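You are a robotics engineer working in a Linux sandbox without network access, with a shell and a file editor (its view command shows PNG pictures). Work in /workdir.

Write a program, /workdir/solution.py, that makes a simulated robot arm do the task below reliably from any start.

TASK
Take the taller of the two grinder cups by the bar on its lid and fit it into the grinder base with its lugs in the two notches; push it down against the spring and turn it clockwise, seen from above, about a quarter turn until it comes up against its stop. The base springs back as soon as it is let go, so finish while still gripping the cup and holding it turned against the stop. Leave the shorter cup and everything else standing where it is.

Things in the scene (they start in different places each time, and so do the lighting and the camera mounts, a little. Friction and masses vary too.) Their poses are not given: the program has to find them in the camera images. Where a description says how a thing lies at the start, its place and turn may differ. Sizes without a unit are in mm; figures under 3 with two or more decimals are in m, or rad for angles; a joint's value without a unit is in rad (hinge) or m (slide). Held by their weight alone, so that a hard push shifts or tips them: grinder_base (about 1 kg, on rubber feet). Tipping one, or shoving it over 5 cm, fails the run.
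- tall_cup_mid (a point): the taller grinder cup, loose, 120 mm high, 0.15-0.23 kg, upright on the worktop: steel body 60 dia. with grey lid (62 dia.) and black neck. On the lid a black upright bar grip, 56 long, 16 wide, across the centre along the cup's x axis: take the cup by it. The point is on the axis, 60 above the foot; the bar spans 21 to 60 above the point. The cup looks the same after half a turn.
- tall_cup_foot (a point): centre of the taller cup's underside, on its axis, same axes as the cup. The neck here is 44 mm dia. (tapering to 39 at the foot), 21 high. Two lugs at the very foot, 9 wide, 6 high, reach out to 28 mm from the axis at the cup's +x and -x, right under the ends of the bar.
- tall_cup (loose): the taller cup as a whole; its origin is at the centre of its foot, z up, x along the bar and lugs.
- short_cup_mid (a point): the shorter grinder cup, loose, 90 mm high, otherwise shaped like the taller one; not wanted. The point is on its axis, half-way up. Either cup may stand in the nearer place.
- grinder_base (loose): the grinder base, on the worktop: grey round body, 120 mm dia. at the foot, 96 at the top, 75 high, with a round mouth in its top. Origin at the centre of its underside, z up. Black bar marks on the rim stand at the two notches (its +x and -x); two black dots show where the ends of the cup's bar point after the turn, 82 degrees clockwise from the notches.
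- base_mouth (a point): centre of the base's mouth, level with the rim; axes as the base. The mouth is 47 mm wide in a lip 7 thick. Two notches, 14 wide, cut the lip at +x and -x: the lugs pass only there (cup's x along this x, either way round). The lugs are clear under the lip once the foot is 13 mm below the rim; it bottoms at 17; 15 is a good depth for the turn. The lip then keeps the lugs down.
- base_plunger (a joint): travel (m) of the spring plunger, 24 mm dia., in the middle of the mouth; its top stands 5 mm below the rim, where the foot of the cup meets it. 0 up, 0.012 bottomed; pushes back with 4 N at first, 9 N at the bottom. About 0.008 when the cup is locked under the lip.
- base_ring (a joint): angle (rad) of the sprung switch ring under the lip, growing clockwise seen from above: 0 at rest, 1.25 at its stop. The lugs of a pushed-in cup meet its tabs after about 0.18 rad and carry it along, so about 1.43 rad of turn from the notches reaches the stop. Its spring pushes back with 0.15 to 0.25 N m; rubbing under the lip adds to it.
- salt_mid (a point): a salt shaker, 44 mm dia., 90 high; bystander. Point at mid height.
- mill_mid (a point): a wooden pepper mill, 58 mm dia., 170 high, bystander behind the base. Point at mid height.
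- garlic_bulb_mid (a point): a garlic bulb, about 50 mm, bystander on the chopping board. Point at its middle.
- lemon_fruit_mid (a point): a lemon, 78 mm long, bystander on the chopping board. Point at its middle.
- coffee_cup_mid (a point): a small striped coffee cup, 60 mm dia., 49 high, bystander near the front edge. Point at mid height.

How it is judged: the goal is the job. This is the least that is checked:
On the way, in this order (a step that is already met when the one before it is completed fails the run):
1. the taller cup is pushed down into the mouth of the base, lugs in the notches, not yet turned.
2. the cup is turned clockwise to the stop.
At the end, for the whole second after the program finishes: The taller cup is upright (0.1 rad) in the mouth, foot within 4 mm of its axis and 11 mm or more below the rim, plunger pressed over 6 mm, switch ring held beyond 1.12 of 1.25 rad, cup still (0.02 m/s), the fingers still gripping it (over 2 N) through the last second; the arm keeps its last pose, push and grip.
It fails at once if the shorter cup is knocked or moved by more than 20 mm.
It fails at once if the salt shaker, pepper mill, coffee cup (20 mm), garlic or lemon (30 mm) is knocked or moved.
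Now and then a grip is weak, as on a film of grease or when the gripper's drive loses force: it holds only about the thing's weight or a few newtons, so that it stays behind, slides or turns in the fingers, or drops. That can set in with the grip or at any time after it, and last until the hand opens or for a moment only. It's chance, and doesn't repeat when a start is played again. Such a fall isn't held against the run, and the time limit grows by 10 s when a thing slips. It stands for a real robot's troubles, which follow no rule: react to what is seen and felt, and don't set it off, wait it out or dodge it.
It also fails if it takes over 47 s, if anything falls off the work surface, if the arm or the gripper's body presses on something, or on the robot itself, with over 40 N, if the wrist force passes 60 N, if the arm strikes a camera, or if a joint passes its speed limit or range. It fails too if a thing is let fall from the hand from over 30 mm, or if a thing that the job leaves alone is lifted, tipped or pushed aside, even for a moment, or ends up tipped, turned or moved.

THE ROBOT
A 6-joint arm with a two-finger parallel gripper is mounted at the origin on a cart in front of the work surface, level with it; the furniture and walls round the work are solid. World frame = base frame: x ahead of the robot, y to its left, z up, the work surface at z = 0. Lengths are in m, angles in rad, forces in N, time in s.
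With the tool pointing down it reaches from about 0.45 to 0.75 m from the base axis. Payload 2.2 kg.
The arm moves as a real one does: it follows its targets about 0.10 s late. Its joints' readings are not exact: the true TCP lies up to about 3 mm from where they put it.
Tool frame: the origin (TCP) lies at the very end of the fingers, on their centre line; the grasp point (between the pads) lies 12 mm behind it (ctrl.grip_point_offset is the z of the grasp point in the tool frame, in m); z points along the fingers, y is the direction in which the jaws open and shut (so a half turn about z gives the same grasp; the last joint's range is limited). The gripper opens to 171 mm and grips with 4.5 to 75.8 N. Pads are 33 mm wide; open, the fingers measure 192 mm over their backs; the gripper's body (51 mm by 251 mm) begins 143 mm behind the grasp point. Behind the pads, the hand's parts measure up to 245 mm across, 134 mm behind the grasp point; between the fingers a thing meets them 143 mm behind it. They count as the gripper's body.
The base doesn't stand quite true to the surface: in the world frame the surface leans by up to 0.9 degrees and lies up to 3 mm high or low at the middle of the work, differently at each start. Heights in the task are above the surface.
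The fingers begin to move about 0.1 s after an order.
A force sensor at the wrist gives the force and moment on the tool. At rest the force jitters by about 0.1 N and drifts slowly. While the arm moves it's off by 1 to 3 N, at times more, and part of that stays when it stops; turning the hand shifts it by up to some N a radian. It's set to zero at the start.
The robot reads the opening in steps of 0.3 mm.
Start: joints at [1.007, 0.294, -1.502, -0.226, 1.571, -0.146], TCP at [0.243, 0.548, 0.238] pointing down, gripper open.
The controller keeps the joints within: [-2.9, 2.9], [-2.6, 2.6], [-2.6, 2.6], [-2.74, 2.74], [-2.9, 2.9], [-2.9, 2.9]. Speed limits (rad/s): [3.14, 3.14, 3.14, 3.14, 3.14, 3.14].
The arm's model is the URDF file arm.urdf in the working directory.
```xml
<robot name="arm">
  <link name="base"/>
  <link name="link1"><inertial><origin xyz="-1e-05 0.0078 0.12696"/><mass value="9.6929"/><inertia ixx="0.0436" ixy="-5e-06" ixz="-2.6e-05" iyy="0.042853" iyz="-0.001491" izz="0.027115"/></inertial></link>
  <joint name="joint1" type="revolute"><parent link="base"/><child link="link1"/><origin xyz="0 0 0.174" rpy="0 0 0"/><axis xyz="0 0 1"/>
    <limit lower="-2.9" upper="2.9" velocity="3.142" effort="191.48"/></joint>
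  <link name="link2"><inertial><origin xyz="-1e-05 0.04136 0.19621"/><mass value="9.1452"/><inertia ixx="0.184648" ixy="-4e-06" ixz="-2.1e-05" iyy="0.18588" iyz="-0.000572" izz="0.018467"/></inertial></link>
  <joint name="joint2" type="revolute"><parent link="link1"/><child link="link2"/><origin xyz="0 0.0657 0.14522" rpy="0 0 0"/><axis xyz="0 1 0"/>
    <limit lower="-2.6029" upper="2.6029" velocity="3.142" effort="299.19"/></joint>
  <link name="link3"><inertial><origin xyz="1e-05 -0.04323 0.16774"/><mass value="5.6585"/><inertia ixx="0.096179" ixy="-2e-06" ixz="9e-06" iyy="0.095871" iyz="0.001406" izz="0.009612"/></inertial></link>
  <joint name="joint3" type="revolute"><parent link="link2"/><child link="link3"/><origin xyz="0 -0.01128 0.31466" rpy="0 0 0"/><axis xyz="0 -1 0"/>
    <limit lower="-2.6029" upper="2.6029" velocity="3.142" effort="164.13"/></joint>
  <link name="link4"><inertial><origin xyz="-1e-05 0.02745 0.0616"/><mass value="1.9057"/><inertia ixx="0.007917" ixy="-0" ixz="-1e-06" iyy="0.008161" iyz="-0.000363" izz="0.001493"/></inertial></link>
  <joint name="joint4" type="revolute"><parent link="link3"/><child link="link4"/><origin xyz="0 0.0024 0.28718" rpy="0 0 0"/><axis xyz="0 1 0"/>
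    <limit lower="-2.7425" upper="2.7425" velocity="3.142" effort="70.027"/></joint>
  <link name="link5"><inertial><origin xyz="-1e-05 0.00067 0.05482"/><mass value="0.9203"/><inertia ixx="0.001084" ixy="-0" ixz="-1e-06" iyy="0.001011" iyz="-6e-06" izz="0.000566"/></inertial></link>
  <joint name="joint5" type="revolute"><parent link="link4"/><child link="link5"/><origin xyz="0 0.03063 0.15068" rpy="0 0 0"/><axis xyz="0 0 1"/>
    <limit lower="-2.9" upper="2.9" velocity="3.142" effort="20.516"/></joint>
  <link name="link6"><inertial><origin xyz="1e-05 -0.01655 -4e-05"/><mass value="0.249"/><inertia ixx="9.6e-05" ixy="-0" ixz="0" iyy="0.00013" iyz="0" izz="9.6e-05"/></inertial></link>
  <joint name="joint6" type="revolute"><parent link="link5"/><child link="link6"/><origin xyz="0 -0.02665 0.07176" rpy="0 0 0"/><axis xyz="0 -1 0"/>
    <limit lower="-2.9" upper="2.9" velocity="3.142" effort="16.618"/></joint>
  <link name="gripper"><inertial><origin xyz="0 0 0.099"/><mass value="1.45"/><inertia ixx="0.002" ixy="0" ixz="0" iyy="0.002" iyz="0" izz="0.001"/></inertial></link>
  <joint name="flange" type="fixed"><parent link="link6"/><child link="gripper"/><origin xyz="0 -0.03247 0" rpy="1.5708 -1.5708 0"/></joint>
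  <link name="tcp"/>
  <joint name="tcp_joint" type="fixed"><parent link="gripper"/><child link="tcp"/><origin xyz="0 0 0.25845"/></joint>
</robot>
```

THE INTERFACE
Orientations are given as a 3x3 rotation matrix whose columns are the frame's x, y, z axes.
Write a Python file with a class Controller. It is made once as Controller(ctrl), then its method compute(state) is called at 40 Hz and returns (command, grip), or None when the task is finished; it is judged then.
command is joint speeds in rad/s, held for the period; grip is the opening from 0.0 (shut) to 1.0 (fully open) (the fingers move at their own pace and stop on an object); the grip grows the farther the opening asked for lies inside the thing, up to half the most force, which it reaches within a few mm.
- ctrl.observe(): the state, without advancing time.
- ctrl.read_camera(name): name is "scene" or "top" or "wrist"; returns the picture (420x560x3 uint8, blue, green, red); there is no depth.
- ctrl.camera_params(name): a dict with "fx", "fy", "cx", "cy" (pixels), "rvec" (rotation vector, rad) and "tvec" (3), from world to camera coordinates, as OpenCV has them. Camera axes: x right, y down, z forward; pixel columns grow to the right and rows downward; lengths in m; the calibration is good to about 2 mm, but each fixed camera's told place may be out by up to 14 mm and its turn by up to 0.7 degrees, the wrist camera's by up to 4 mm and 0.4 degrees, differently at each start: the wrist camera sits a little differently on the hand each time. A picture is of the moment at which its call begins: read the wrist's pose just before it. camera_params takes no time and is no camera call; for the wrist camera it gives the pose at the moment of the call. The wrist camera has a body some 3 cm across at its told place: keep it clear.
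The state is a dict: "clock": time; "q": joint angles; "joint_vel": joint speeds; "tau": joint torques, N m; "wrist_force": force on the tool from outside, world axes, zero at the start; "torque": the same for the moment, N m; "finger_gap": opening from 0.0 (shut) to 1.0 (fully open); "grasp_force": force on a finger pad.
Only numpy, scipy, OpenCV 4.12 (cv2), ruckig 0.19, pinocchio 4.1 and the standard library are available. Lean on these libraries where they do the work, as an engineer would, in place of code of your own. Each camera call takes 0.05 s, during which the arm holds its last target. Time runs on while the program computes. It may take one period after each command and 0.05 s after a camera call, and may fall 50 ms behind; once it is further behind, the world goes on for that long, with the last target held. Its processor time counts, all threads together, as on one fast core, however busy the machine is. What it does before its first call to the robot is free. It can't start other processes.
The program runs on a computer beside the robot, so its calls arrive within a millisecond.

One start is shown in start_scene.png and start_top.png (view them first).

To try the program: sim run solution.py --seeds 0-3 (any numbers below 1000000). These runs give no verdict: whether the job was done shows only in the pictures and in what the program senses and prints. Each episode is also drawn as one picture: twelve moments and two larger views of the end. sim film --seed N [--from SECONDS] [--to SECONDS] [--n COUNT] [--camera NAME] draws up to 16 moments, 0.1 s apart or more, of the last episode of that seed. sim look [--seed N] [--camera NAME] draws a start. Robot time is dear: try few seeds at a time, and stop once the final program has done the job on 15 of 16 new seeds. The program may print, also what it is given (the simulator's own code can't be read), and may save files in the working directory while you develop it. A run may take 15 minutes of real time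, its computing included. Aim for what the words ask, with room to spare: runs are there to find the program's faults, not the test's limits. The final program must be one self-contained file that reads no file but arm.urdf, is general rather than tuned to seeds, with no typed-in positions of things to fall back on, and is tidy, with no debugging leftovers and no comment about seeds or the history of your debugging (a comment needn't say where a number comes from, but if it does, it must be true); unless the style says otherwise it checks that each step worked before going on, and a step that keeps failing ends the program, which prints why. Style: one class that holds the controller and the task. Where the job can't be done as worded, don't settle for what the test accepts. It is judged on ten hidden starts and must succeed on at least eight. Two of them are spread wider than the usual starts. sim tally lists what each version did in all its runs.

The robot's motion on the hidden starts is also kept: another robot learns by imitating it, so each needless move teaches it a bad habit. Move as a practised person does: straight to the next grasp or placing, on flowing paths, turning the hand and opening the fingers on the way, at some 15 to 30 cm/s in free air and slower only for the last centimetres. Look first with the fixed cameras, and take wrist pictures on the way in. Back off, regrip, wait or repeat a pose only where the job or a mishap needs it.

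View /workdir/start_scene.png

View /workdir/start_top.png

```bash
cd /workdir; ls -la; cat arm.urdf | head -50; sim --help; sim run --help; sim look --help; sim film --help; nproc; python3 -c "import matplotlib; print(1)"
```

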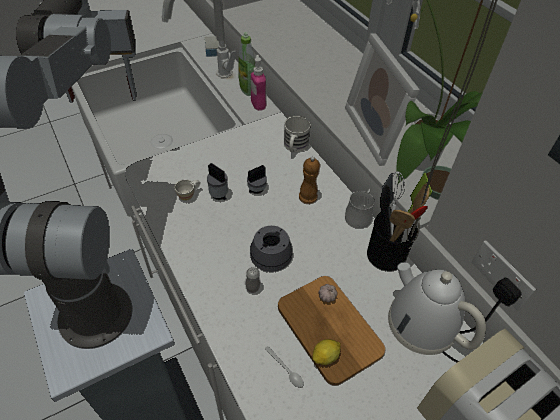

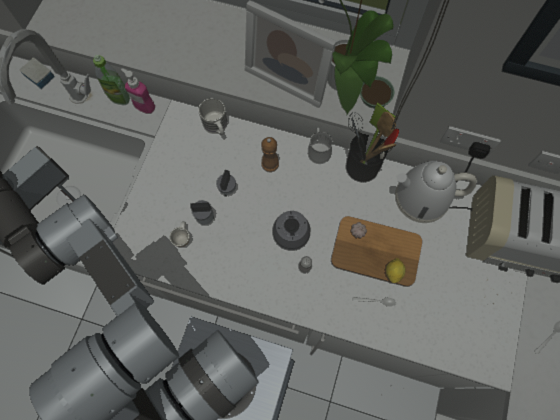

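```text
total 700
drwxr-xr-x  3 agent agent   4096 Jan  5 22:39 .
drwxr-xr-x 23 root  root    4096 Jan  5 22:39 ..
-rw-r--r--  1 agent agent   3069 Jan  1  1970 arm.urdf
drwxr-xr-x  2 agent agent   4096 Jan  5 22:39 pics
-rw-r--r--  1 agent agent 408437 Jan  1  1970 start_scene.png
-rw-r--r--  1 agent agent 288874 Jan  1  1970 start_top.png
<robot name="arm">
  <link name="base"/>
  <link name="link1"><inertial><origin xyz="-1e-05 0.0078 0.12696"/><mass value="9.6929"/><inertia ixx="0.0436" ixy="-5e-06" ixz="-2.6e-05" iyy="0.042853" iyz="-0.001491" izz="0.027115"/></inertial></link>
  <joint name="joint1" type="revolute"><parent link="base"/><child link="link1"/><origin xyz="0 0 0.174" rpy="0 0 0"/><axis xyz="0 0 1"/>
    <limit lower="-2.9" upper="2.9" velocity="3.142" effort="191.48"/></joint>
  <link name="link2"><inertial><origin xyz="-1e-05 0.04136 0.19621"/><mass value="9.1452"/><inertia ixx="0.184648" ixy="-4e-06" ixz="-2.1e-05" iyy="0.18588" iyz="-0.000572" izz="0.018467"/></inertial></link>
  <joint name="joint2" type="revolute"><parent link="link1"/><child link="link2"/><origin xyz="0 0.0657 0.14522" rpy="0 0 0"/><axis xyz="0 1 0"/>
    <limit lower="-2.6029" upper="2.6029" velocity="3.142" effort="299.19"/></joint>
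  <link name="link3"><inertial><origin xyz="1e-05 -0.04323 0.16774"/><mass value="5.6585"/><inertia ixx="0.096179" ixy="-2e-06" ixz="9e-06" iyy="0.095871" iyz="0.001406" izz="0.009612"/></inertial></link>
  <joint name="joint3" type="revolute"><parent link="link2"/><child link="link3"/><origin xyz="0 -0.01128 0.31466" rpy="0 0 0"/><axis xyz="0 -1 0"/>
    <limit lower="-2.6029" upper="2.6029" velocity="3.142" effort="164.13"/></joint>
  <link name="link4"><inertial><origin xyz="-1e-05 0.02745 0.0616"/><mass value="1.9057"/><inertia ixx="0.007917" ixy="-0" ixz="-1e-06" iyy="0.008161" iyz="-0.000363" izz="0.001493"/></inertial></link>
  <joint name="joint4" type="revolute"><parent link="link3"/><child link="link4"/><origin xyz="0 0.0024 0.28718" rpy="0 0 0"/><axis xyz="0 1 0"/>
    <limit lower="-2.7425" upper="2.7425" velocity="3.142" effort="70.027"/></joint>
  <link name="link5"><inertial><origin xyz="-1e-05 0.00067 0.05482"/><mass value="0.9203"/><inertia ixx="0.001084" ixy="-0" ixz="-1e-06" iyy="0.001011" iyz="-6e-06" izz="0.000566"/></inertial></link>
  <joint name="joint5" type="revolute"><parent link="link4"/><child link="link5"/><origin xyz="0 0.03063 0.15068" rpy="0 0 0"/><axis xyz="0 0 1"/>
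    <limit lower="-2.9" upper="2.9" velocity="3.142" effort="20.516"/></joint>
  <link name="link6"><inertial><origin xyz="1e-05 -0.01655 -4e-05"/><mass value="0.249"/><inertia ixx="9.6e-05" ixy="-0" ixz="0" iyy="0.00013" iyz="0" izz="9.6e-05"/></inertial></link>
  <joint name="joint6" type="revolute"><parent link="link5"/><child link="link6"/><origin xyz="0 -0.02665 0.07176" rpy="0 0 0"/><axis xyz="0 -1 0"/>
    <limit lower="-2.9" upper="2.9" velocity="3.142" effort="16.618"/></joint>
  <link name="gripper"><inertial><origin xyz="0 0 0.099"/><mass value="1.45"/><inertia ixx="0.002" ixy="0" ixz="0" iyy="0.002" iyz="0" izz="0.001"/></inertial></link>
  <joint name="flange" type="fixed"><parent link="link6"/><child link="gripper"/><origin xyz="0 -0.03247 0" rpy="1.5708 -1.5708 0"/></joint>
  <link name="tcp"/>
  <joint name="tcp_joint" type="fixed"><parent link="gripper"/><child link="tcp"/><origin xyz="0 0 0.25845"/></joint>
</robot>usage: sim [-h] {run,look,film,tally} ...

positional arguments:
  {run,look,film,tally}

options:
  -h, --help            show this help message and exit
usage: sim run [-h] [--seeds SEEDS] [--film] program

positional arguments:
  program

options:
  -h, --help     show this help message and exit
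  --seeds SEEDS
  --film
usage: sim look [-h] [--seed SEED] [--camera CAMERA]

options:
  -h, --help       show this help message and exit
  --seed SEED
  --camera CAMERA
usage: sim film [-h] [--seed SEED] [--from START] [--to STOP] [--n N]
                [--camera CAMERA]

options:
  -h, --help       show this help message and exit
  --seed SEED
  --from START
  --to STOP
  --n N
  --camera CAMERA
4
Traceback (most recent call last):
  File "<string>", line 1, in <module>
    import matplotlib; print(1)
    ^^^^^^^^^^^^^^^^^
ModuleNotFoundError: No module named 'matplotlib'
```

```bash
cd /workdir; for s in 0 1 2; do sim look --seed $s; done; sim look --seed 0 --camera wrist;  sim look --seed 0 --camera top; ls -la pics; sim tally; python3 -c "import cv2,pinocchio,ruckig,scipy;print(cv2.__version__,scipy.__version__)"
```

```text
picture: /workdir/pics/look_1.png
picture: /workdir/pics/look_2.png
picture: /workdir/pics/look_3.png
picture: /workdir/pics/look_4.png
picture: /workdir/pics/look_5.png
total 1880
drwxr-xr-x 2 agent agent   4096 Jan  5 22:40 .
drwxr-xr-x 3 agent agent   4096 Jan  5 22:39 ..
-rw-r--r-- 1 agent agent 401184 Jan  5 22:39 look_1.png
-rw-r--r-- 1 agent agent 410507 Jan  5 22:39 look_2.png
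-rw-r--r-- 1 agent agent 416014 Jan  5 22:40 look_3.png
-rw-r--r-- 1 agent agent 388793 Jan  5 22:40 look_4.png
-rw-r--r-- 1 agent agent 293535 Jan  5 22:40 look_5.png
no runs yet
4.12.0 1.16.1
```

```bash
cd /workdir; python3 -c "
import cv2,numpy as np
a=[cv2.imread(f'pics/look_{i}.png') for i in (1,2,3,4)]
print(a[0].shape)
cv2.imwrite('m.png',np.vstack([np.hstack(a[:2]),np.hstack(a[2:])]))"
```

View /workdir/m.png

```text
(420, 560, 3)
```

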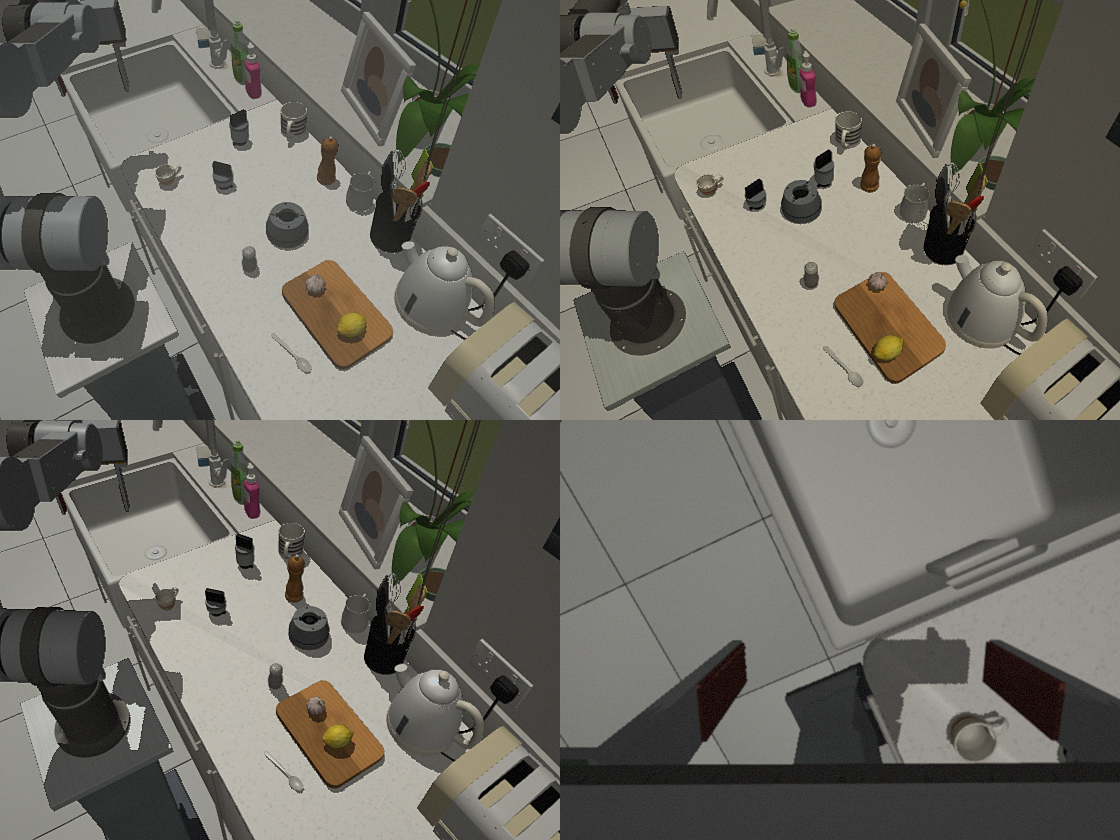

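```bash
cd /workdir; mkdir -p dev data; cat > dev/grab.py <<'E'
import pickle,os,time,numpy as np
class Controller:
    def __init__(s,c): s.c=c
    def compute(s,st):
        c=s.c
        d={n:(c.camera_params(n),c.read_camera(n)) for n in('scene','top','wrist')}
        d['st']=st
        f='/workdir/data/start_%d.pkl'%time.time_ns()
        pickle.dump(d,open(f,'wb'))
        print(f,st,c.grip_point_offset,[a for a in dir(c) if a[0]!='_'])
        for n in('scene','top','wrist'):print(n,d[n][0])
        return None
E
time sim run dev/grab.py --seeds 0-1; ls data
```

```text
seed 0: ran (1.45 s)
  peaks (forces smoothed over 0.04 s; joint_speed as a share of its limit): {'wrist_N': 0.1, 'joint_speed': 0.0}
  printed:
    /workdir/data/start_1799214967671636841.pkl {'clock': 0.0, 'q': array([ 1.00663482,  0.29432731, -1.50237044, -0.22034314,  1.57091763,
           -0.14634865]), 'joint_vel': array([-1.19215007e-03, -1.29649029e-03, -3.06088988e-03, -1.47644841e-03,
           -4.59367212e-03,  8.56955401e-05]), 'tau': array([-9.27254139e-02, -4.63091917e+01,  3.03365943e+01, -6.35221601e+00,
           -4.38145799e-02,  1.35261139e-02]), 'wrist_force': array([0., 0., 0.]), 'torque': array([-3.17251912e-05, -4.46383576e-04,  2.70022067e-04]), 'grasp_force': 0.0, 'finger_gap': 1.0006066970015166} -0.0115 ['MotionError', 'camera_params', 'grip_point_offset', 'observe', 'read_camera']
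    scene {'fx': 488.8311805810062, 'fy': 488.8311805810062, 'cx': 273.3193062872868, 'cy': 210.36385525146574, 'rvec': array([ 2.35212867, -0.67213257,  0.2036834 ]), 'tvec': array([-0.43879518,  0.2605892 ,  1.24903586])}
    top {'fx': 497.3079448304307, 'fy': 497.3079448304307, 'cx': 282.7211935174012, 'cy': 208.31716772146814, 'rvec': array([ 2.28298456, -1.69403945,  0.28896448]), 'tvec': array([-0.14324134,  0.52344948,  1.41085284])}
    wrist {'fx': 342.4680811060171, 'fy': 342.4680811060171, 'cx': 275.3792251881567, 'cy': 206.65000777070782, 'rvec': array([-2.86547256,  0.609537  ,  0.06731653]), 'tvec': array([0.02198337, 0.55622691, 0.60790808])}
seed 1: ran (1.45 s)
  peaks (forces smoothed over 0.04 s; joint_speed as a share of its limit): {'wrist_N': 0.09, 'joint_speed': 0.0}
  printed:
    /workdir/data/start_1799214967692355775.pkl {'clock': 0.0, 'q': array([ 1.00683073,  0.29434745, -1.50240341, -0.22033299,  1.57098297,
           -0.14628844]), 'joint_vel': array([-0.00367933,  0.00059932, -0.00213864, -0.00047279,  0.00175842,
            0.00246486]), 'tau': array([-4.45303298e-01, -4.57793577e+01,  3.04582906e+01, -6.38344976e+00,
           -2.60540740e-02,  3.14641812e-02]), 'wrist_force': array([0., 0., 0.]), 'torque': array([0.00517384, 0.00344903, 0.00194956]), 'grasp_force': 0.0, 'finger_gap': 1.0006066970015166} -0.0115 ['MotionError', 'camera_params', 'grip_point_offset', 'observe', 'read_camera']
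    scene {'fx': 488.8311805810062, 'fy': 488.8311805810062, 'cx': 273.3193062872868, 'cy': 210.36385525146574, 'rvec': array([ 2.36585539, -0.65563475,  0.22131638]), 'tvec': array([-0.46774352,  0.28014054,  1.22194721])}
    top {'fx': 497.3079448304307, 'fy': 497.3079448304307, 'cx': 282.7211935174012, 'cy': 208.31716772146814, 'rvec': array([ 2.28679255, -1.73192952,  0.25357663]), 'tvec': array([-0.1238631 ,  0.48575185,  1.41891119])}
    wrist {'fx': 342.4680811060171, 'fy': 342.4680811060171, 'cx': 275.3792251881567, 'cy': 206.65000777070782, 'rvec': array([-2.86550665,  0.60929403,  0.06737775]), 'tvec': array([0.02201749, 0.55621269, 0.60791237])}
2 run
start_1799214967671636841.pkl
start_1799214967692355775.pkl

real	0m4.913s
user	0m0.057s
sys	0m0.019s
```

```bash
cd /workdir; ls -R data pics; cat > dev/a.py <<'E'
import pickle,glob,numpy as np,cv2,pinocchio as pin
np.set_printoptions(precision=4,suppress=True)
m=pin.buildModelFromUrdf('arm.urdf');D=m.createData();f=m.getFrameId('tcp')
for p in sorted(glob.glob('data/start*')):
    d=pickle.load(open(p,'rb'))
    pin.framesForwardKinematics(m,D,d['st']['q']);T=D.oMf[f].homogeneous;print(T)
    for n in('scene','top','wrist'):
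        c=d[n][0];R=cv2.Rodrigues(c['rvec'])[0];C=np.eye(4);C[:3,:3]=R.T;C[:3,3]=-R.T@c['tvec']
        print(n);print(C if n!='wrist' else np.linalg.inv(T)@C)
E
python3 dev/a.py
for s in $(seq 2 25); do f=$(sim look --seed $s --camera top | cut -d' ' -f2); cp $f data/top_$s.png; done
python3 -c "
import cv2,numpy as np
a=[cv2.imread(f'data/top_{i}.png')[80:320,130:390] for i in range(2,26)]
cv2.imwrite('m.png',np.vstack([np.hstack(a[i:i+6]) for i in range(0,24,6)]))"
```

View /workdir/m.png

```text
data:
start_1799214967671636841.pkl
start_1799214967692355775.pkl

pics:
look_1.png
look_2.png
look_3.png
look_4.png
look_5.png
[[ 0.4058  0.914  -0.0031  0.2425]
 [ 0.914  -0.4058 -0.0046  0.5469]
 [-0.0055 -0.0009 -1.      0.2372]
 [ 0.      0.      0.      1.    ]]
scene
[[ 0.8548 -0.4126  0.3146  0.0897]
 [-0.5179 -0.6403  0.5673 -0.769 ]
 [-0.0326 -0.6479 -0.761   1.1051]
 [ 0.      0.      0.      1.    ]]
top
[[ 0.2911 -0.9     0.3245  0.0549]
 [-0.9567 -0.2711  0.1064 -0.1453]
 [-0.0078 -0.3414 -0.9399  1.5036]
 [ 0.      0.      0.      1.    ]]
wrist
[[-0.0015 -0.9779 -0.2091  0.0741]
 [ 1.     -0.0014 -0.0002 -0.0206]
 [-0.0001 -0.2091  0.9779 -0.2377]
 [ 0.      0.      0.      1.    ]]
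[[ 0.4056  0.914  -0.0032  0.2424]
 [ 0.914  -0.4056 -0.0046  0.5469]
 [-0.0055 -0.001  -1.      0.2372]
 [ 0.      0.      0.      1.    ]]
scene
[[ 0.8597 -0.3981  0.3199  0.1228]
 [-0.5105 -0.6538  0.5585 -0.7381]
 [-0.0132 -0.6435 -0.7653  1.1093]
 [ 0.      0.      0.      1.    ]]
top
[[ 0.2737 -0.9161  0.2931  0.063 ]
 [-0.9616 -0.2549  0.1014 -0.1392]
 [-0.0182 -0.3096 -0.9507  1.4971]
 [ 0.      0.      0.      1.    ]]
wrist
[[-0.0014 -0.9779 -0.2091  0.0741]
 [ 1.     -0.0014 -0.0002 -0.0206]
 [-0.0001 -0.2091  0.9779 -0.2377]
 [ 0.      0.      0.      1.    ]]
```

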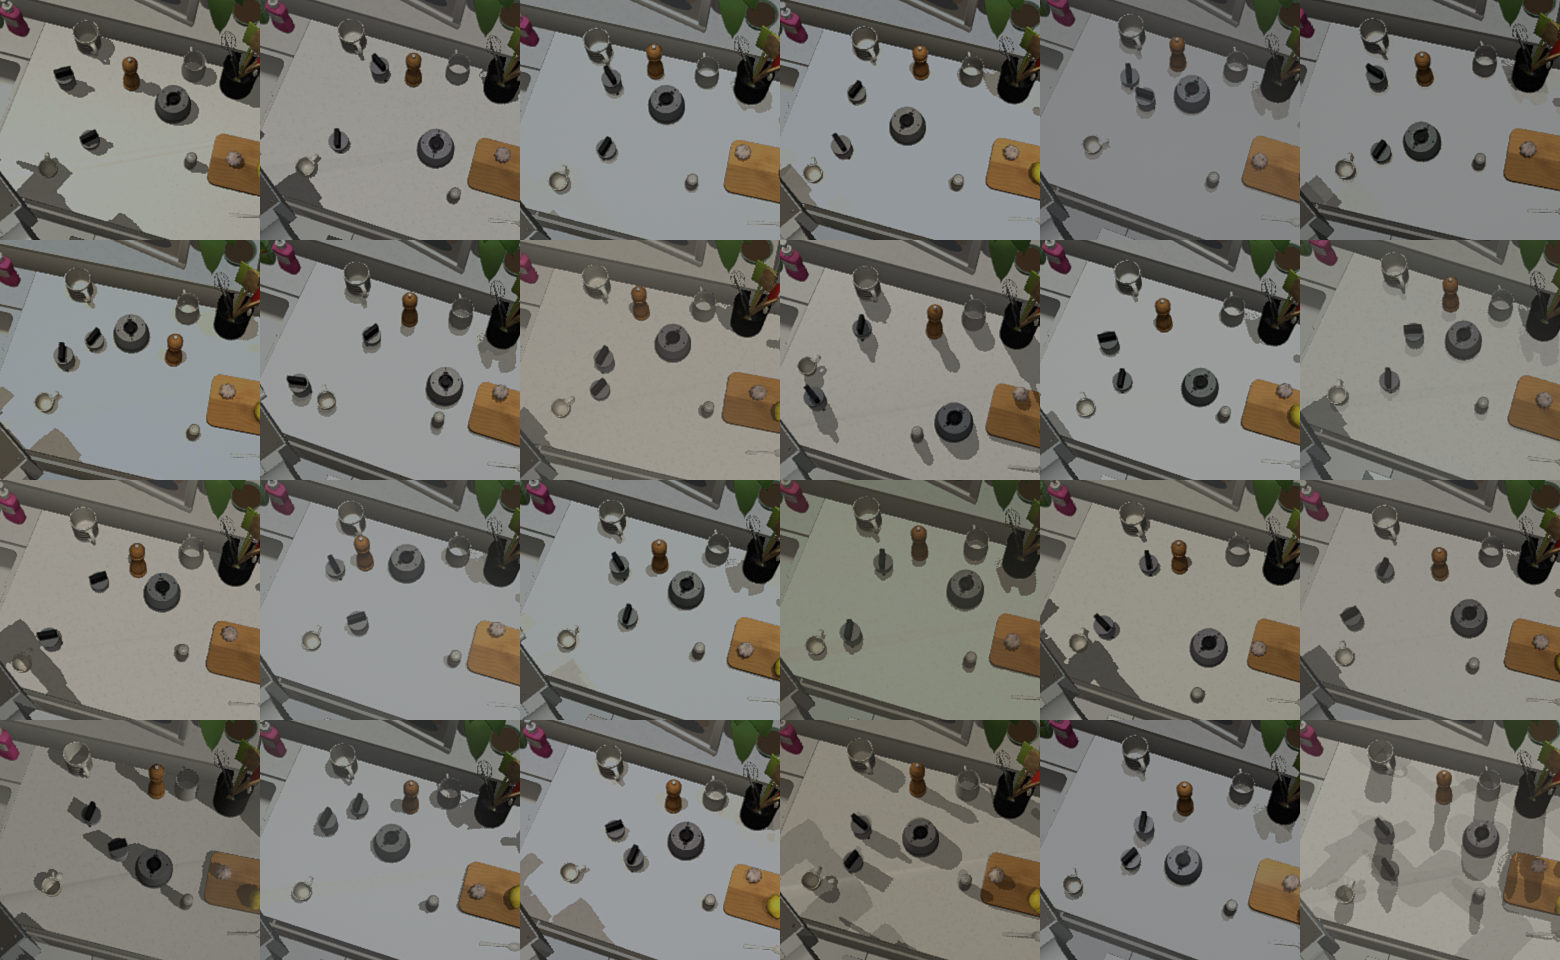

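```bash
cd /workdir; sed -i '/print(n,d/d; s/print(f,st.*/print(f)/' dev/grab.py
mv data/start_1799214967671636841.pkl data/s0.pkl; mv data/start_1799214967692355775.pkl data/s1.pkl
sim run dev/grab.py --seeds 2-25 | awk '/^seed/{s=$2;sub(":","",s)} /pkl/{print "mv "$1" data/s"s".pkl"}' | sh; rm data/top_*; ls data
python3 -c "
import cv2,numpy as np,pickle
a=[cv2.resize(pickle.load(open(f'data/s{i}.pkl','rb'))['scene'][1][100:300,140:400],None,fx=2,fy=2,interpolation=cv2.INTER_CUBIC) for i in (0,1,6,8,11,14,15,20,21,23,25,9)]
cv2.imwrite('m.png',np.vstack([np.hstack(a[i:i+3]) for i in range(0,12,3)]))"
```

View /workdir/m.png

```text
s0.pkl
s1.pkl
s10.pkl
s11.pkl
s12.pkl
s13.pkl
s14.pkl
s15.pkl
s16.pkl
s17.pkl
s18.pkl
s19.pkl
s2.pkl
s20.pkl
s21.pkl
s22.pkl
s23.pkl
s24.pkl
s25.pkl
s3.pkl
s4.pkl
s5.pkl
s6.pkl
s7.pkl
s8.pkl
s9.pkl
```

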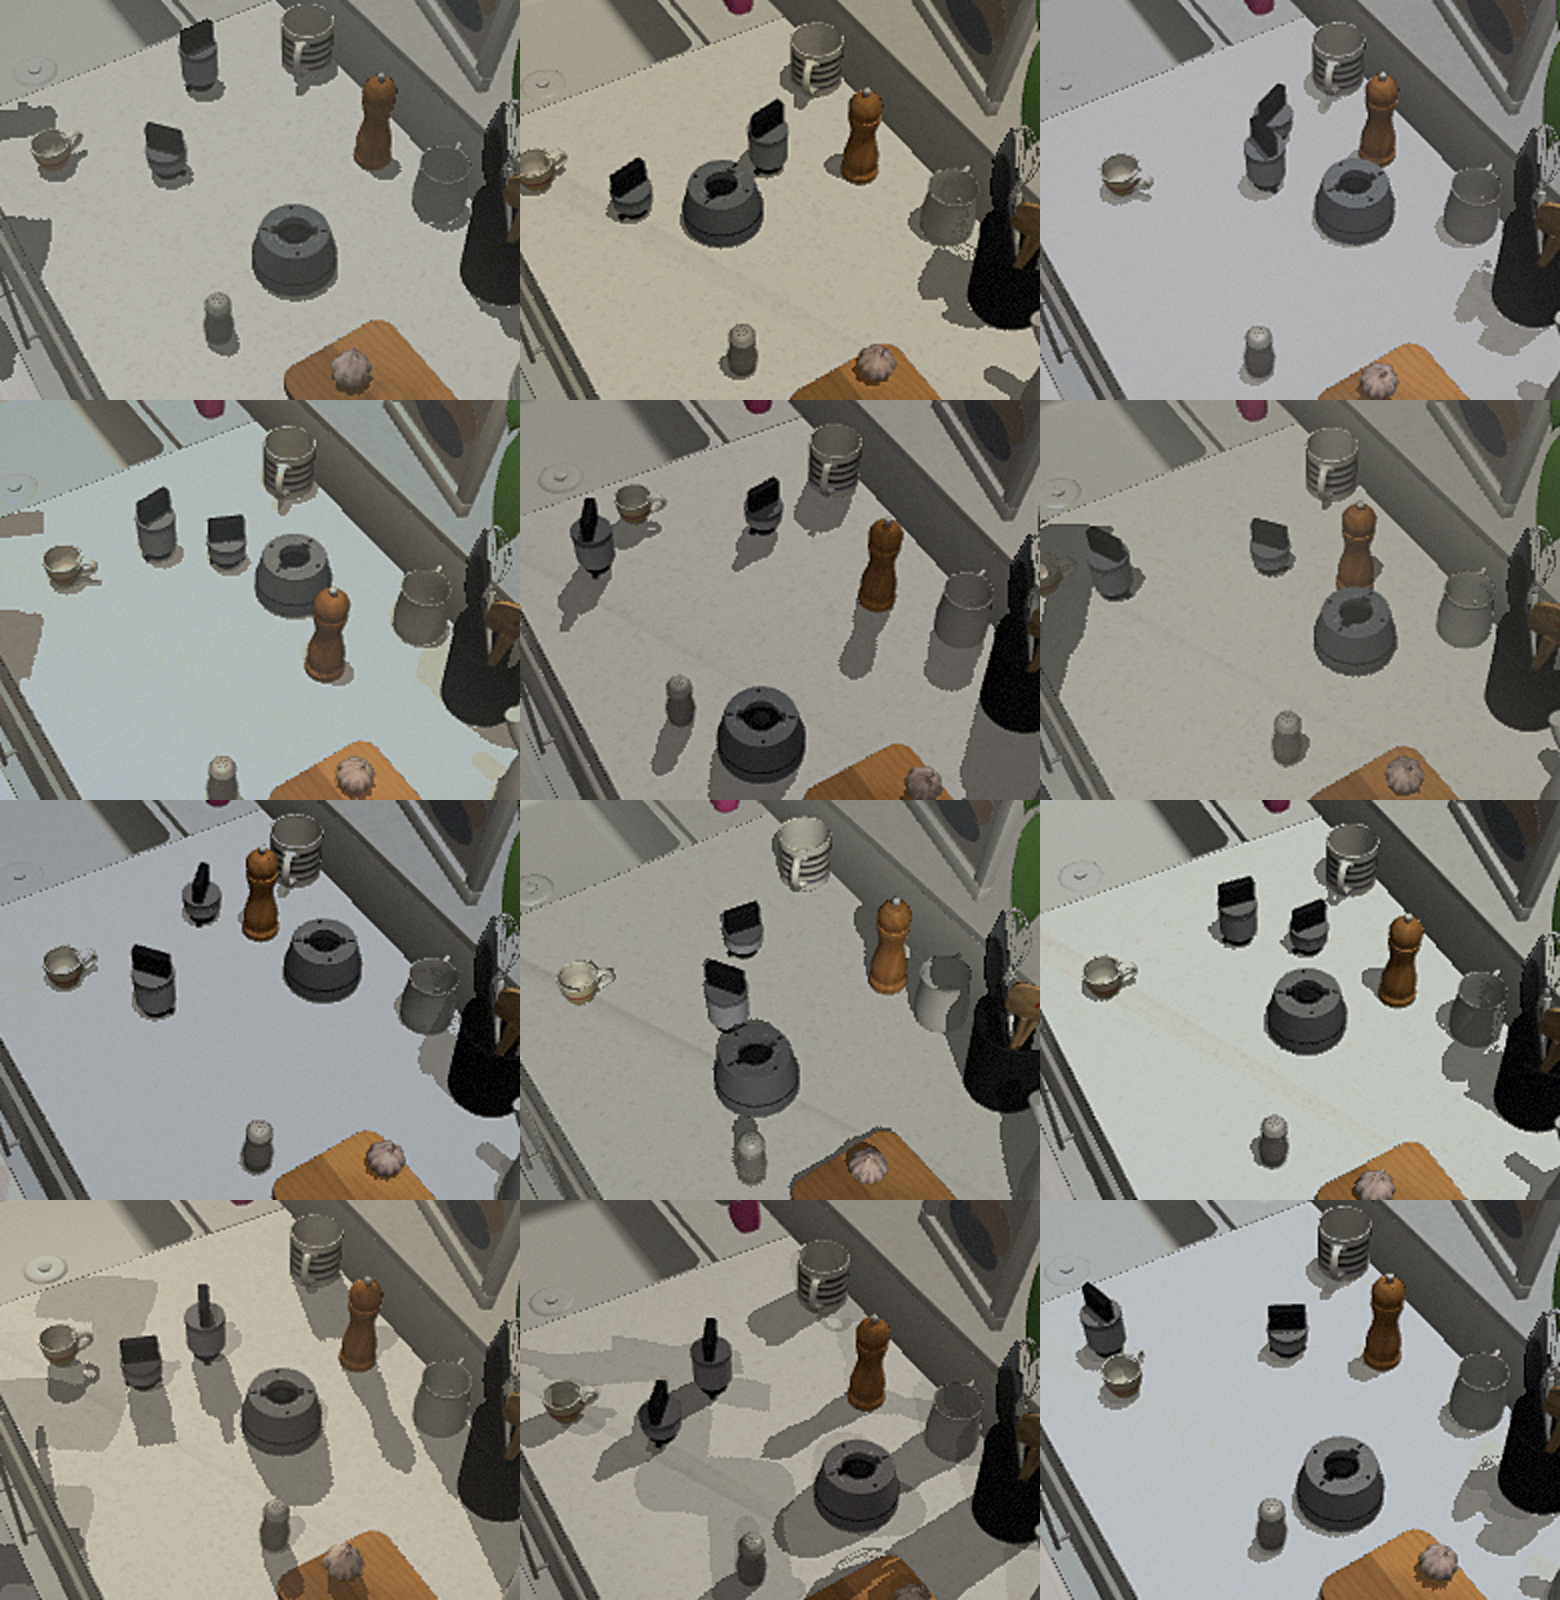

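```bash
cd /workdir; cat > dev/vis.py <<'E'
import cv2, numpy as np
from scipy.spatial.transform import Rotation
BAR_LENGTH,BAR_WIDTH,BAR_HEIGHT=.056,.016,.039
TALL,SHORT,RIM=.120,.090,.075
REACH=(.36,.88)
class V:
    def __init__(self):
        self.shapes={'tall':self._cup_shape(TALL),'short':self._cup_shape(SHORT),'base':self._base_shape(),
          'mill':[self._round((.012,.16),(.024,.14),(.024,.125)),self._round((.018,.09),(.029,.015),(.029,0))]}
    @staticmethod
    def _round(*rings,centre=(0,0),n=48):
        a=np.linspace(0,2*np.pi,n,endpoint=False)
        return np.vstack([np.c_[centre[0]+r*np.cos(a),centre[1]+r*np.sin(a),np.full(n,z)] for r,z in rings])
    @staticmethod
    def _box(xs,ys,zs): return np.array([(x,y,z) for x in xs for y in ys for z in zs])
    def _cup_shape(self,h):
        lid=h-BAR_HEIGHT
        return [self._box((-.028,.028),(-.008,.008),(lid,h)),self._round((.031,lid),(.031,lid-.008),(.030,.021)),self._round((.022,.021),(.0195,0))]
    def _base_shape(self):
        return [self._round((.0235,RIM)),self._box((-.031,.031),(-.007,.007),(RIM,)),self._box((-.044,.044),(-.002,.002),(RIM,)),self._round((.048,RIM),(.06,.014),(.06,.002))]
    @staticmethod
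    def _pose(p,yaw):
        T=np.eye(4);c,s=np.cos(yaw),np.sin(yaw);T[:2,:2]=[[c,-s],[s,c]];T[:3,3]=p;return T
    @staticmethod
    def _apply(T,P): return P@T[:3,:3].T+T[:3,3]
    def _project(self,view,P):
        c=self._apply(view['from_world'],P);return c[...,:2]/c[...,2:]*view['focal']+view['centre']
    def _ground(self,view,uv,z):
        C=np.linalg.inv(view['from_world']);r=C[:3,:3]@np.r_[(uv-view['centre'])/view['focal'],1]
        return (C[:3,3]+r*(z-C[2,3])/r[2])[:2]
    def _view(self,par,img):
        T=np.eye(4);T[:3,:3]=cv2.Rodrigues(par['rvec'])[0];T[:3,3]=par['tvec']
        v=dict(from_world=T,focal=np.array([par['fx'],par['fy']]),centre=np.array([par['cx'],par['cy']]),picture=img)
        return self._toned(v,cv2.cvtColor(img.astype(np.float32),cv2.COLOR_BGR2GRAY))
    @staticmethod
    def _toned(v,tone):
        tone=cv2.GaussianBlur(tone,(0,0),.7)
        gx,gy=cv2.Sobel(tone,-1,1,0,scale=1/8),cv2.Sobel(tone,-1,0,1,scale=1/8)
        m=cv2.magnitude(gx,gy)+3
        return dict(v,tone=tone,gx=gx/m,gy=gy/m)
    def _outline(self,view,shape,pose,step,covers=()):
        covers=list(covers);pts=[];nrm=[];ids=[]
        for k,solid in enumerate(shape):
            uv=self._project(view,self._apply(pose,solid))
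            h=cv2.convexHull(uv.astype(np.float32),returnPoints=False).ravel();h=np.r_[h,h[0]]
            side=np.diff(uv[h],axis=0);L=np.linalg.norm(side,axis=1)+1e-9
            out=np.c_[side[:,1],-side[:,0]]/L[:,None]
            arc=np.r_[0,np.cumsum(L)];s=np.arange(step/2,arc[-1],step)
            i=np.searchsorted(arc,s)-1;f=((s-arc[i])/L[i])[:,None]
            p=solid[h[i]]*(1-f)+solid[h[i+1]]*f;px=uv[h[i]]+side[i]*f
            keep=np.ones(len(s),bool)
            for n,d in covers: keep&=(px@n.T-d).max(1)>1
            covers.append((out,(out*uv[h[:-1]]).sum(1)))
            pts.append(p[keep]);nrm.append(out[i][keep]);ids.append(np.full(keep.sum(),k))
        return np.vstack(pts),np.vstack(nrm),np.concatenate(ids)
    def _search(self,views,name,xy,span,step,yaws,z=0.,spacing=2.5):
        g=np.arange(-span,span+step/2,step);off=np.stack(np.meshgrid(g,g),-1).reshape(-1,2)
        score=np.zeros((len(yaws),len(off)))
        for v in views:
            mid=np.r_[xy,z+.07]
            shift=(self._project(v,mid+np.c_[off,np.zeros(len(off))])-self._project(v,mid)).astype(np.float32)
            for k,yaw in enumerate(yaws):
                pose=self._pose(np.r_[xy,z],yaw)
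                p,n,_=self._outline(v,self.shapes[name],pose,spacing)
                at=self._project(v,self._apply(pose,p)).astype(np.float32)+shift[:,None]
                score[k]+=(cv2.remap(v['gx'],at,None,cv2.INTER_LINEAR)@n[:,0].astype(np.float32)+cv2.remap(v['gy'],at,None,cv2.INTER_LINEAR)@n[:,1].astype(np.float32))/len(p)
        k,j=np.unravel_index(score.argmax(),score.shape)
        return score[k,j]/len(views),xy+off[j],yaws[k]
    def _spots(self,v,size,z,count):
        t=np.log(v['tone']-v['tone'].min()+15)
        d=cv2.GaussianBlur(t,(0,0),2*size)-cv2.GaussianBlur(t,(0,0),size)
        r,c=np.nonzero((d==cv2.dilate(d,np.ones((11,11))))&(d>.02))
        out=[]
        for i in np.argsort(-d[r,c]):
            xy=self._ground(v,np.array([c[i],r[i]]),z)
            if REACH[0]<np.hypot(*xy)<REACH[1] and xy[0]>.8*abs(xy[1]): out.append(xy)
            if len(out)==count:break
        return out
    def survey(self,top,scene):
        Y=np.arange(12)*np.pi/12
        first=lambda r:r[0]
        found=[]
        c=sorted((self._search([top],'base',xy,.021,.003,Y[::4]) for xy in self._spots(top,8,.05,5)),key=first)[-2:]
        for a in c:
            b=self._search([scene],'base',a[1],.06,.003,[a[2]])
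            found.append((a[0]+b[0],a,b))
        _,a,b=max(found,key=first)
        mid=(a[1]+b[1])/2
        for v,r in((top,a),(scene,b)):
            r=self._search([v],'base',r[1],.003,.001,Y)
            v['from_world']=v['from_world']@self._pose(np.r_[r[1]-mid,0],0)
        views=[top,scene]
        base=self._search(views,'base',mid,.001,.001,np.arange(36)*np.pi/36,spacing=1.5)
        spots=[xy for xy in self._spots(top,3,.085,12) if np.linalg.norm(xy-mid)>.07]
        rough=sorted((self._search([top],'short',xy,.021,.003,Y[::2]) for xy in spots),key=first)[-4:]
        fits=[{n:self._search(views,n,r[1],.016,.002,Y) for n in('tall','short')} for r in rough]
        pairs=sorted(((f['tall'][0]+g['short'][0],f['tall'],g['short']) for f in fits for g in fits if np.linalg.norm(f['tall'][1]-g['short'][1])>.055),key=first)
        _,tall,short=pairs[-1]
        wood=[self._toned(v,v['picture'][...,0].astype(np.float32)-v['picture'][...,2]) for v in views]
        mill=max((self._search(wood,'mill',xy,.036,.004,[0.]) for xy in self._spots(wood[0],5,.08,6)),key=first)
        self.dbg=(np.round([f[0]/2 for f in found],2),np.round(a[1]-b[1],3),np.round([p[0]/2 for p in pairs[-3:]],2),np.round([r[0] for r in rough],2))
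        return dict(base=base,tall=tall,short=short,mill=mill)
E
cat > dev/t1.py <<'E'
import sys,pickle,time;sys.path.insert(0,'dev')
from vis import *
cv2.setNumThreads(1)
v=V();T=[];R={}
for s in range(26):
    d=pickle.load(open(f'data/s{s}.pkl','rb'));t=time.process_time()
    top,sc=v._view(*d['top']),v._view(*d['scene']);r=v.survey(top,sc);R[s]=r
    print(s,'%.2fs'%(time.process_time()-t),*['%s %.2f (%.3f %.3f) %d|'%(k[0],x[0],*x[1],np.degrees(x[2])) for k,x in r.items()],*v.dbg)
    im=cv2.resize(sc['picture'],None,fx=2,fy=2)
    for k,x in r.items():
        P=v._pose(np.r_[x[1],0],x[2]);p,n,_=v._outline(sc,v.shapes[k],P,1)
        for u in v._project(sc,v._apply(P,p)): im[int(u[1]*2+1),int(u[0]*2+1)]=dict(base=(0,255,255),tall=(0,255,0),short=(0,0,255),mill=(255,0,0))[k]
    T.append(im[200:600,300:720])
pickle.dump(R,open('data/R.pkl','wb'))
T=[T[i] for i in(0,1,6,8,11,14,15,20,21,23,25,9)]
cv2.imwrite('m.png',np.vstack([np.hstack(T[i:i+4]) for i in range(0,12,4)]))
E
OMP_NUM_THREADS=1 python3 dev/t1.py
```

View /workdir/m.png

```text
0 0.33s b 0.83 (0.542 -0.039) 145| t 0.77 (0.613 0.366) 0| s 0.80 (0.475 0.218) 135| m 0.64 (0.759 0.074) 0| [0.3  0.75] [ 0.009 -0.012] [0.64 0.67 0.78] [0.43 0.44 0.77 0.83]
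1 0.25s b 0.82 (0.500 0.135) 29| t 0.77 (0.607 0.191) 14| s 0.78 (0.393 0.217) 14| m 0.59 (0.725 0.109) 0| [0.27 0.73] [-0.015  0.018] [0.63 0.78 0.78] [0.63 0.7  0.8  0.8 ]
2 0.30s b 0.78 (0.640 -0.017) 149| t 0.81 (0.622 0.341) 119| s 0.79 (0.448 0.199) 135| m 0.64 (0.692 0.143) 0| [0.32 0.7 ] [ 0.021 -0.012] [0.65 0.67 0.8 ] [0.48 0.61 0.75 0.82]
3 0.39s b 0.84 (0.500 -0.078) 5| t 0.78 (0.690 0.172) 59| s 0.72 (0.420 0.212) 14| m 0.65 (0.714 0.068) 0| [0.25 0.79] [ 0.003 -0.009] [0.68 0.75 0.75] [0.66 0.74 0.77 0.77]
4 0.25s b 0.81 (0.629 0.044) 149| t 0.75 (0.649 0.224) 45| s 0.82 (0.433 0.182) 165| m 0.69 (0.744 0.110) 0| [0.23 0.71] [ 0.    -0.009] [0.63 0.65 0.79] [0.41 0.63 0.67 0.83]
5 0.24s b 0.85 (0.540 0.090) 165| t 0.77 (0.409 0.259) 45| s 0.83 (0.598 0.277) 165| m 0.68 (0.743 0.102) 0| [0.22 0.78] [ 0.003 -0.   ] [0.66 0.69 0.8 ] [0.49 0.68 0.7  0.86]
6 0.26s b 0.63 (0.641 0.053) 170| t 0.61 (0.562 0.180) 90| s 0.57 (0.626 0.263) 29| m 0.52 (0.744 0.140) 0| [0.25 0.51] [-0.018 -0.015] [0.54 0.57 0.59] [0.54 0.62 0.71 0.78]
7 0.31s b 0.83 (0.473 0.077) 160| t 0.78 (0.638 0.264) 75| s 0.83 (0.406 0.187) 165| m 0.68 (0.697 0.129) 0| [0.22 0.77] [ 0.012 -0.003] [0.65 0.67 0.81] [0.44 0.68 0.72 0.84]
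8 0.24s b 0.80 (0.666 0.092) 20| t 0.74 (0.526 0.270) 14| s 0.79 (0.608 0.195) 150| m 0.68 (0.624 -0.060) 0| [0.24 0.74] [-0.012  0.003] [0.66 0.67 0.77] [0.46 0.66 0.67 0.85]
9 0.24s b 0.84 (0.531 -0.077) 20| t 0.80 (0.373 0.349) 105| s 0.86 (0.610 0.199) 150| m 0.70 (0.725 0.109) 0| [0.32 0.76] [ 0.018 -0.012] [0.66 0.7  0.83] [0.64 0.66 0.72 0.86]
10 0.25s b 0.82 (0.638 0.024) 155| t 0.79 (0.519 0.219) 165| s 0.82 (0.427 0.210) 150| m 0.58 (0.732 0.155) 0| [0.23 0.75] [-0.015 -0.012] [0.58 0.63 0.8 ] [0.42 0.51 0.69 0.85]
11 0.25s b 0.82 (0.401 -0.101) 149| t 0.73 (0.336 0.312) 59| s 0.74 (0.600 0.262) 14| m 0.63 (0.684 0.049) 0| [0.26 0.73] [-0.     0.009] [0.62 0.74 0.74] [0.61 0.74 0.74 0.75]
12 0.23s b 0.83 (0.501 -0.037) 160| t 0.77 (0.539 0.280) 119| s 0.71 (0.435 0.197) 14| m 0.63 (0.679 0.147) 0| [0.21 0.76] [-0.003  0.015] [0.64 0.74 0.74] [0.65 0.8  0.84 0.84]
13 0.26s b 0.82 (0.637 0.023) 165| t 0.79 (0.591 0.171) 105| s 0.78 (0.425 0.192) 14| m 0.61 (0.755 0.107) 0| [0.25 0.76] [0.018 0.009] [0.6  0.78 0.78] [0.6  0.73 0.74 0.77]
14 0.28s b 0.76 (0.623 0.019) 25| t 0.72 (0.367 0.297) 119| s 0.80 (0.597 0.218) 135| m 0.54 (0.688 0.117) 0| [0.22 0.7 ] [-0.003 -0.006] [0.54 0.55 0.76] [0.41 0.42 0.72 0.87]
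15 0.28s b 0.67 (0.684 0.091) 149| t 0.70 (0.436 0.158) 135| s 0.70 (0.591 0.296) 45| m 0.52 (0.657 0.221) 0| [0.24 0.55] [-0.015  0.012] [0.58 0.7  0.7 ] [0.52 0.72 0.74 0.75]
16 0.25s b 0.78 (0.613 -0.007) 170| t 0.79 (0.610 0.218) 45| s 0.82 (0.463 0.138) 0| m 0.66 (0.681 0.107) 0| [0.25 0.73] [-0.009 -0.021] [0.66 0.68 0.8 ] [0.57 0.68 0.71 0.82]
17 0.26s b 0.69 (0.613 -0.055) 170| t 0.59 (0.366 0.232) 14| s 0.69 (0.615 0.215) 14| m 0.39 (0.711 0.127) 0| [0.32 0.54] [-0.033 -0.003] [0.58 0.62 0.64] [0.52 0.58 0.68 0.71]
18 0.25s b 0.84 (0.442 -0.062) 149| t 0.79 (0.397 0.259) 59| s 0.78 (0.650 0.209) 29| m 0.53 (0.689 0.118) 0| [0.26 0.76] [-0.006  0.009] [0.68 0.7  0.78] [0.44 0.65 0.74 0.8 ]
19 0.24s b 0.83 (0.532 -0.039) 149| t 0.80 (0.418 0.304) 135| s 0.79 (0.602 0.268) 165| m 0.57 (0.669 0.100) 0| [0.23 0.74] [0.024 0.012] [0.6 0.8 0.8] [0.46 0.72 0.73 0.8 ]
20 0.24s b 0.73 (0.486 -0.028) 0| t 0.63 (0.509 0.088) 119| s 0.71 (0.605 0.206) 0| m 0.68 (0.757 0.029) 0| [0.3  0.71] [-0.012 -0.009] [0.51 0.51 0.67] [0.46 0.47 0.77 0.79]
21 0.27s b 0.83 (0.576 0.085) 149| t 0.79 (0.568 0.299) 165| s 0.76 (0.658 0.226) 0| m 0.64 (0.729 0.069) 0| [0.26 0.74] [ 0.009 -0.003] [0.64 0.65 0.78] [0.5  0.6  0.69 0.79]
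22 0.27s b 0.82 (0.591 -0.022) 10| t 0.81 (0.471 0.108) 0| s 0.74 (0.550 0.202) 135| m 0.66 (0.705 0.059) 0| [0.31 0.77] [ 0.018 -0.   ] [0.64 0.69 0.77] [0.48 0.68 0.77 0.85]
23 0.25s b 0.82 (0.568 0.039) 155| t 0.78 (0.539 0.224) 59| s 0.78 (0.424 0.215) 165| m 0.57 (0.740 0.100) 0| [0.25 0.74] [ 0.003 -0.018] [0.65 0.65 0.78] [0.43 0.61 0.74 0.84]
24 0.26s b 0.27 (0.660 0.126) 59| t 0.38 (0.408 0.209) 150| s 0.46 (0.546 0.211) 14| m 0.37 (0.663 0.099) 0| [0.22 0.26] [ 0.003 -0.012] [0.36 0.4  0.42] [0.42 0.61 0.67 0.84]
25 0.30s b 0.78 (0.584 -0.088) 170| t 0.75 (0.513 0.207) 59| s 0.69 (0.402 0.156) 45| m 0.58 (0.708 0.068) 0| [0.27 0.74] [-0.012  0.015] [0.6  0.62 0.72] [0.4  0.47 0.68 0.7 ]
```

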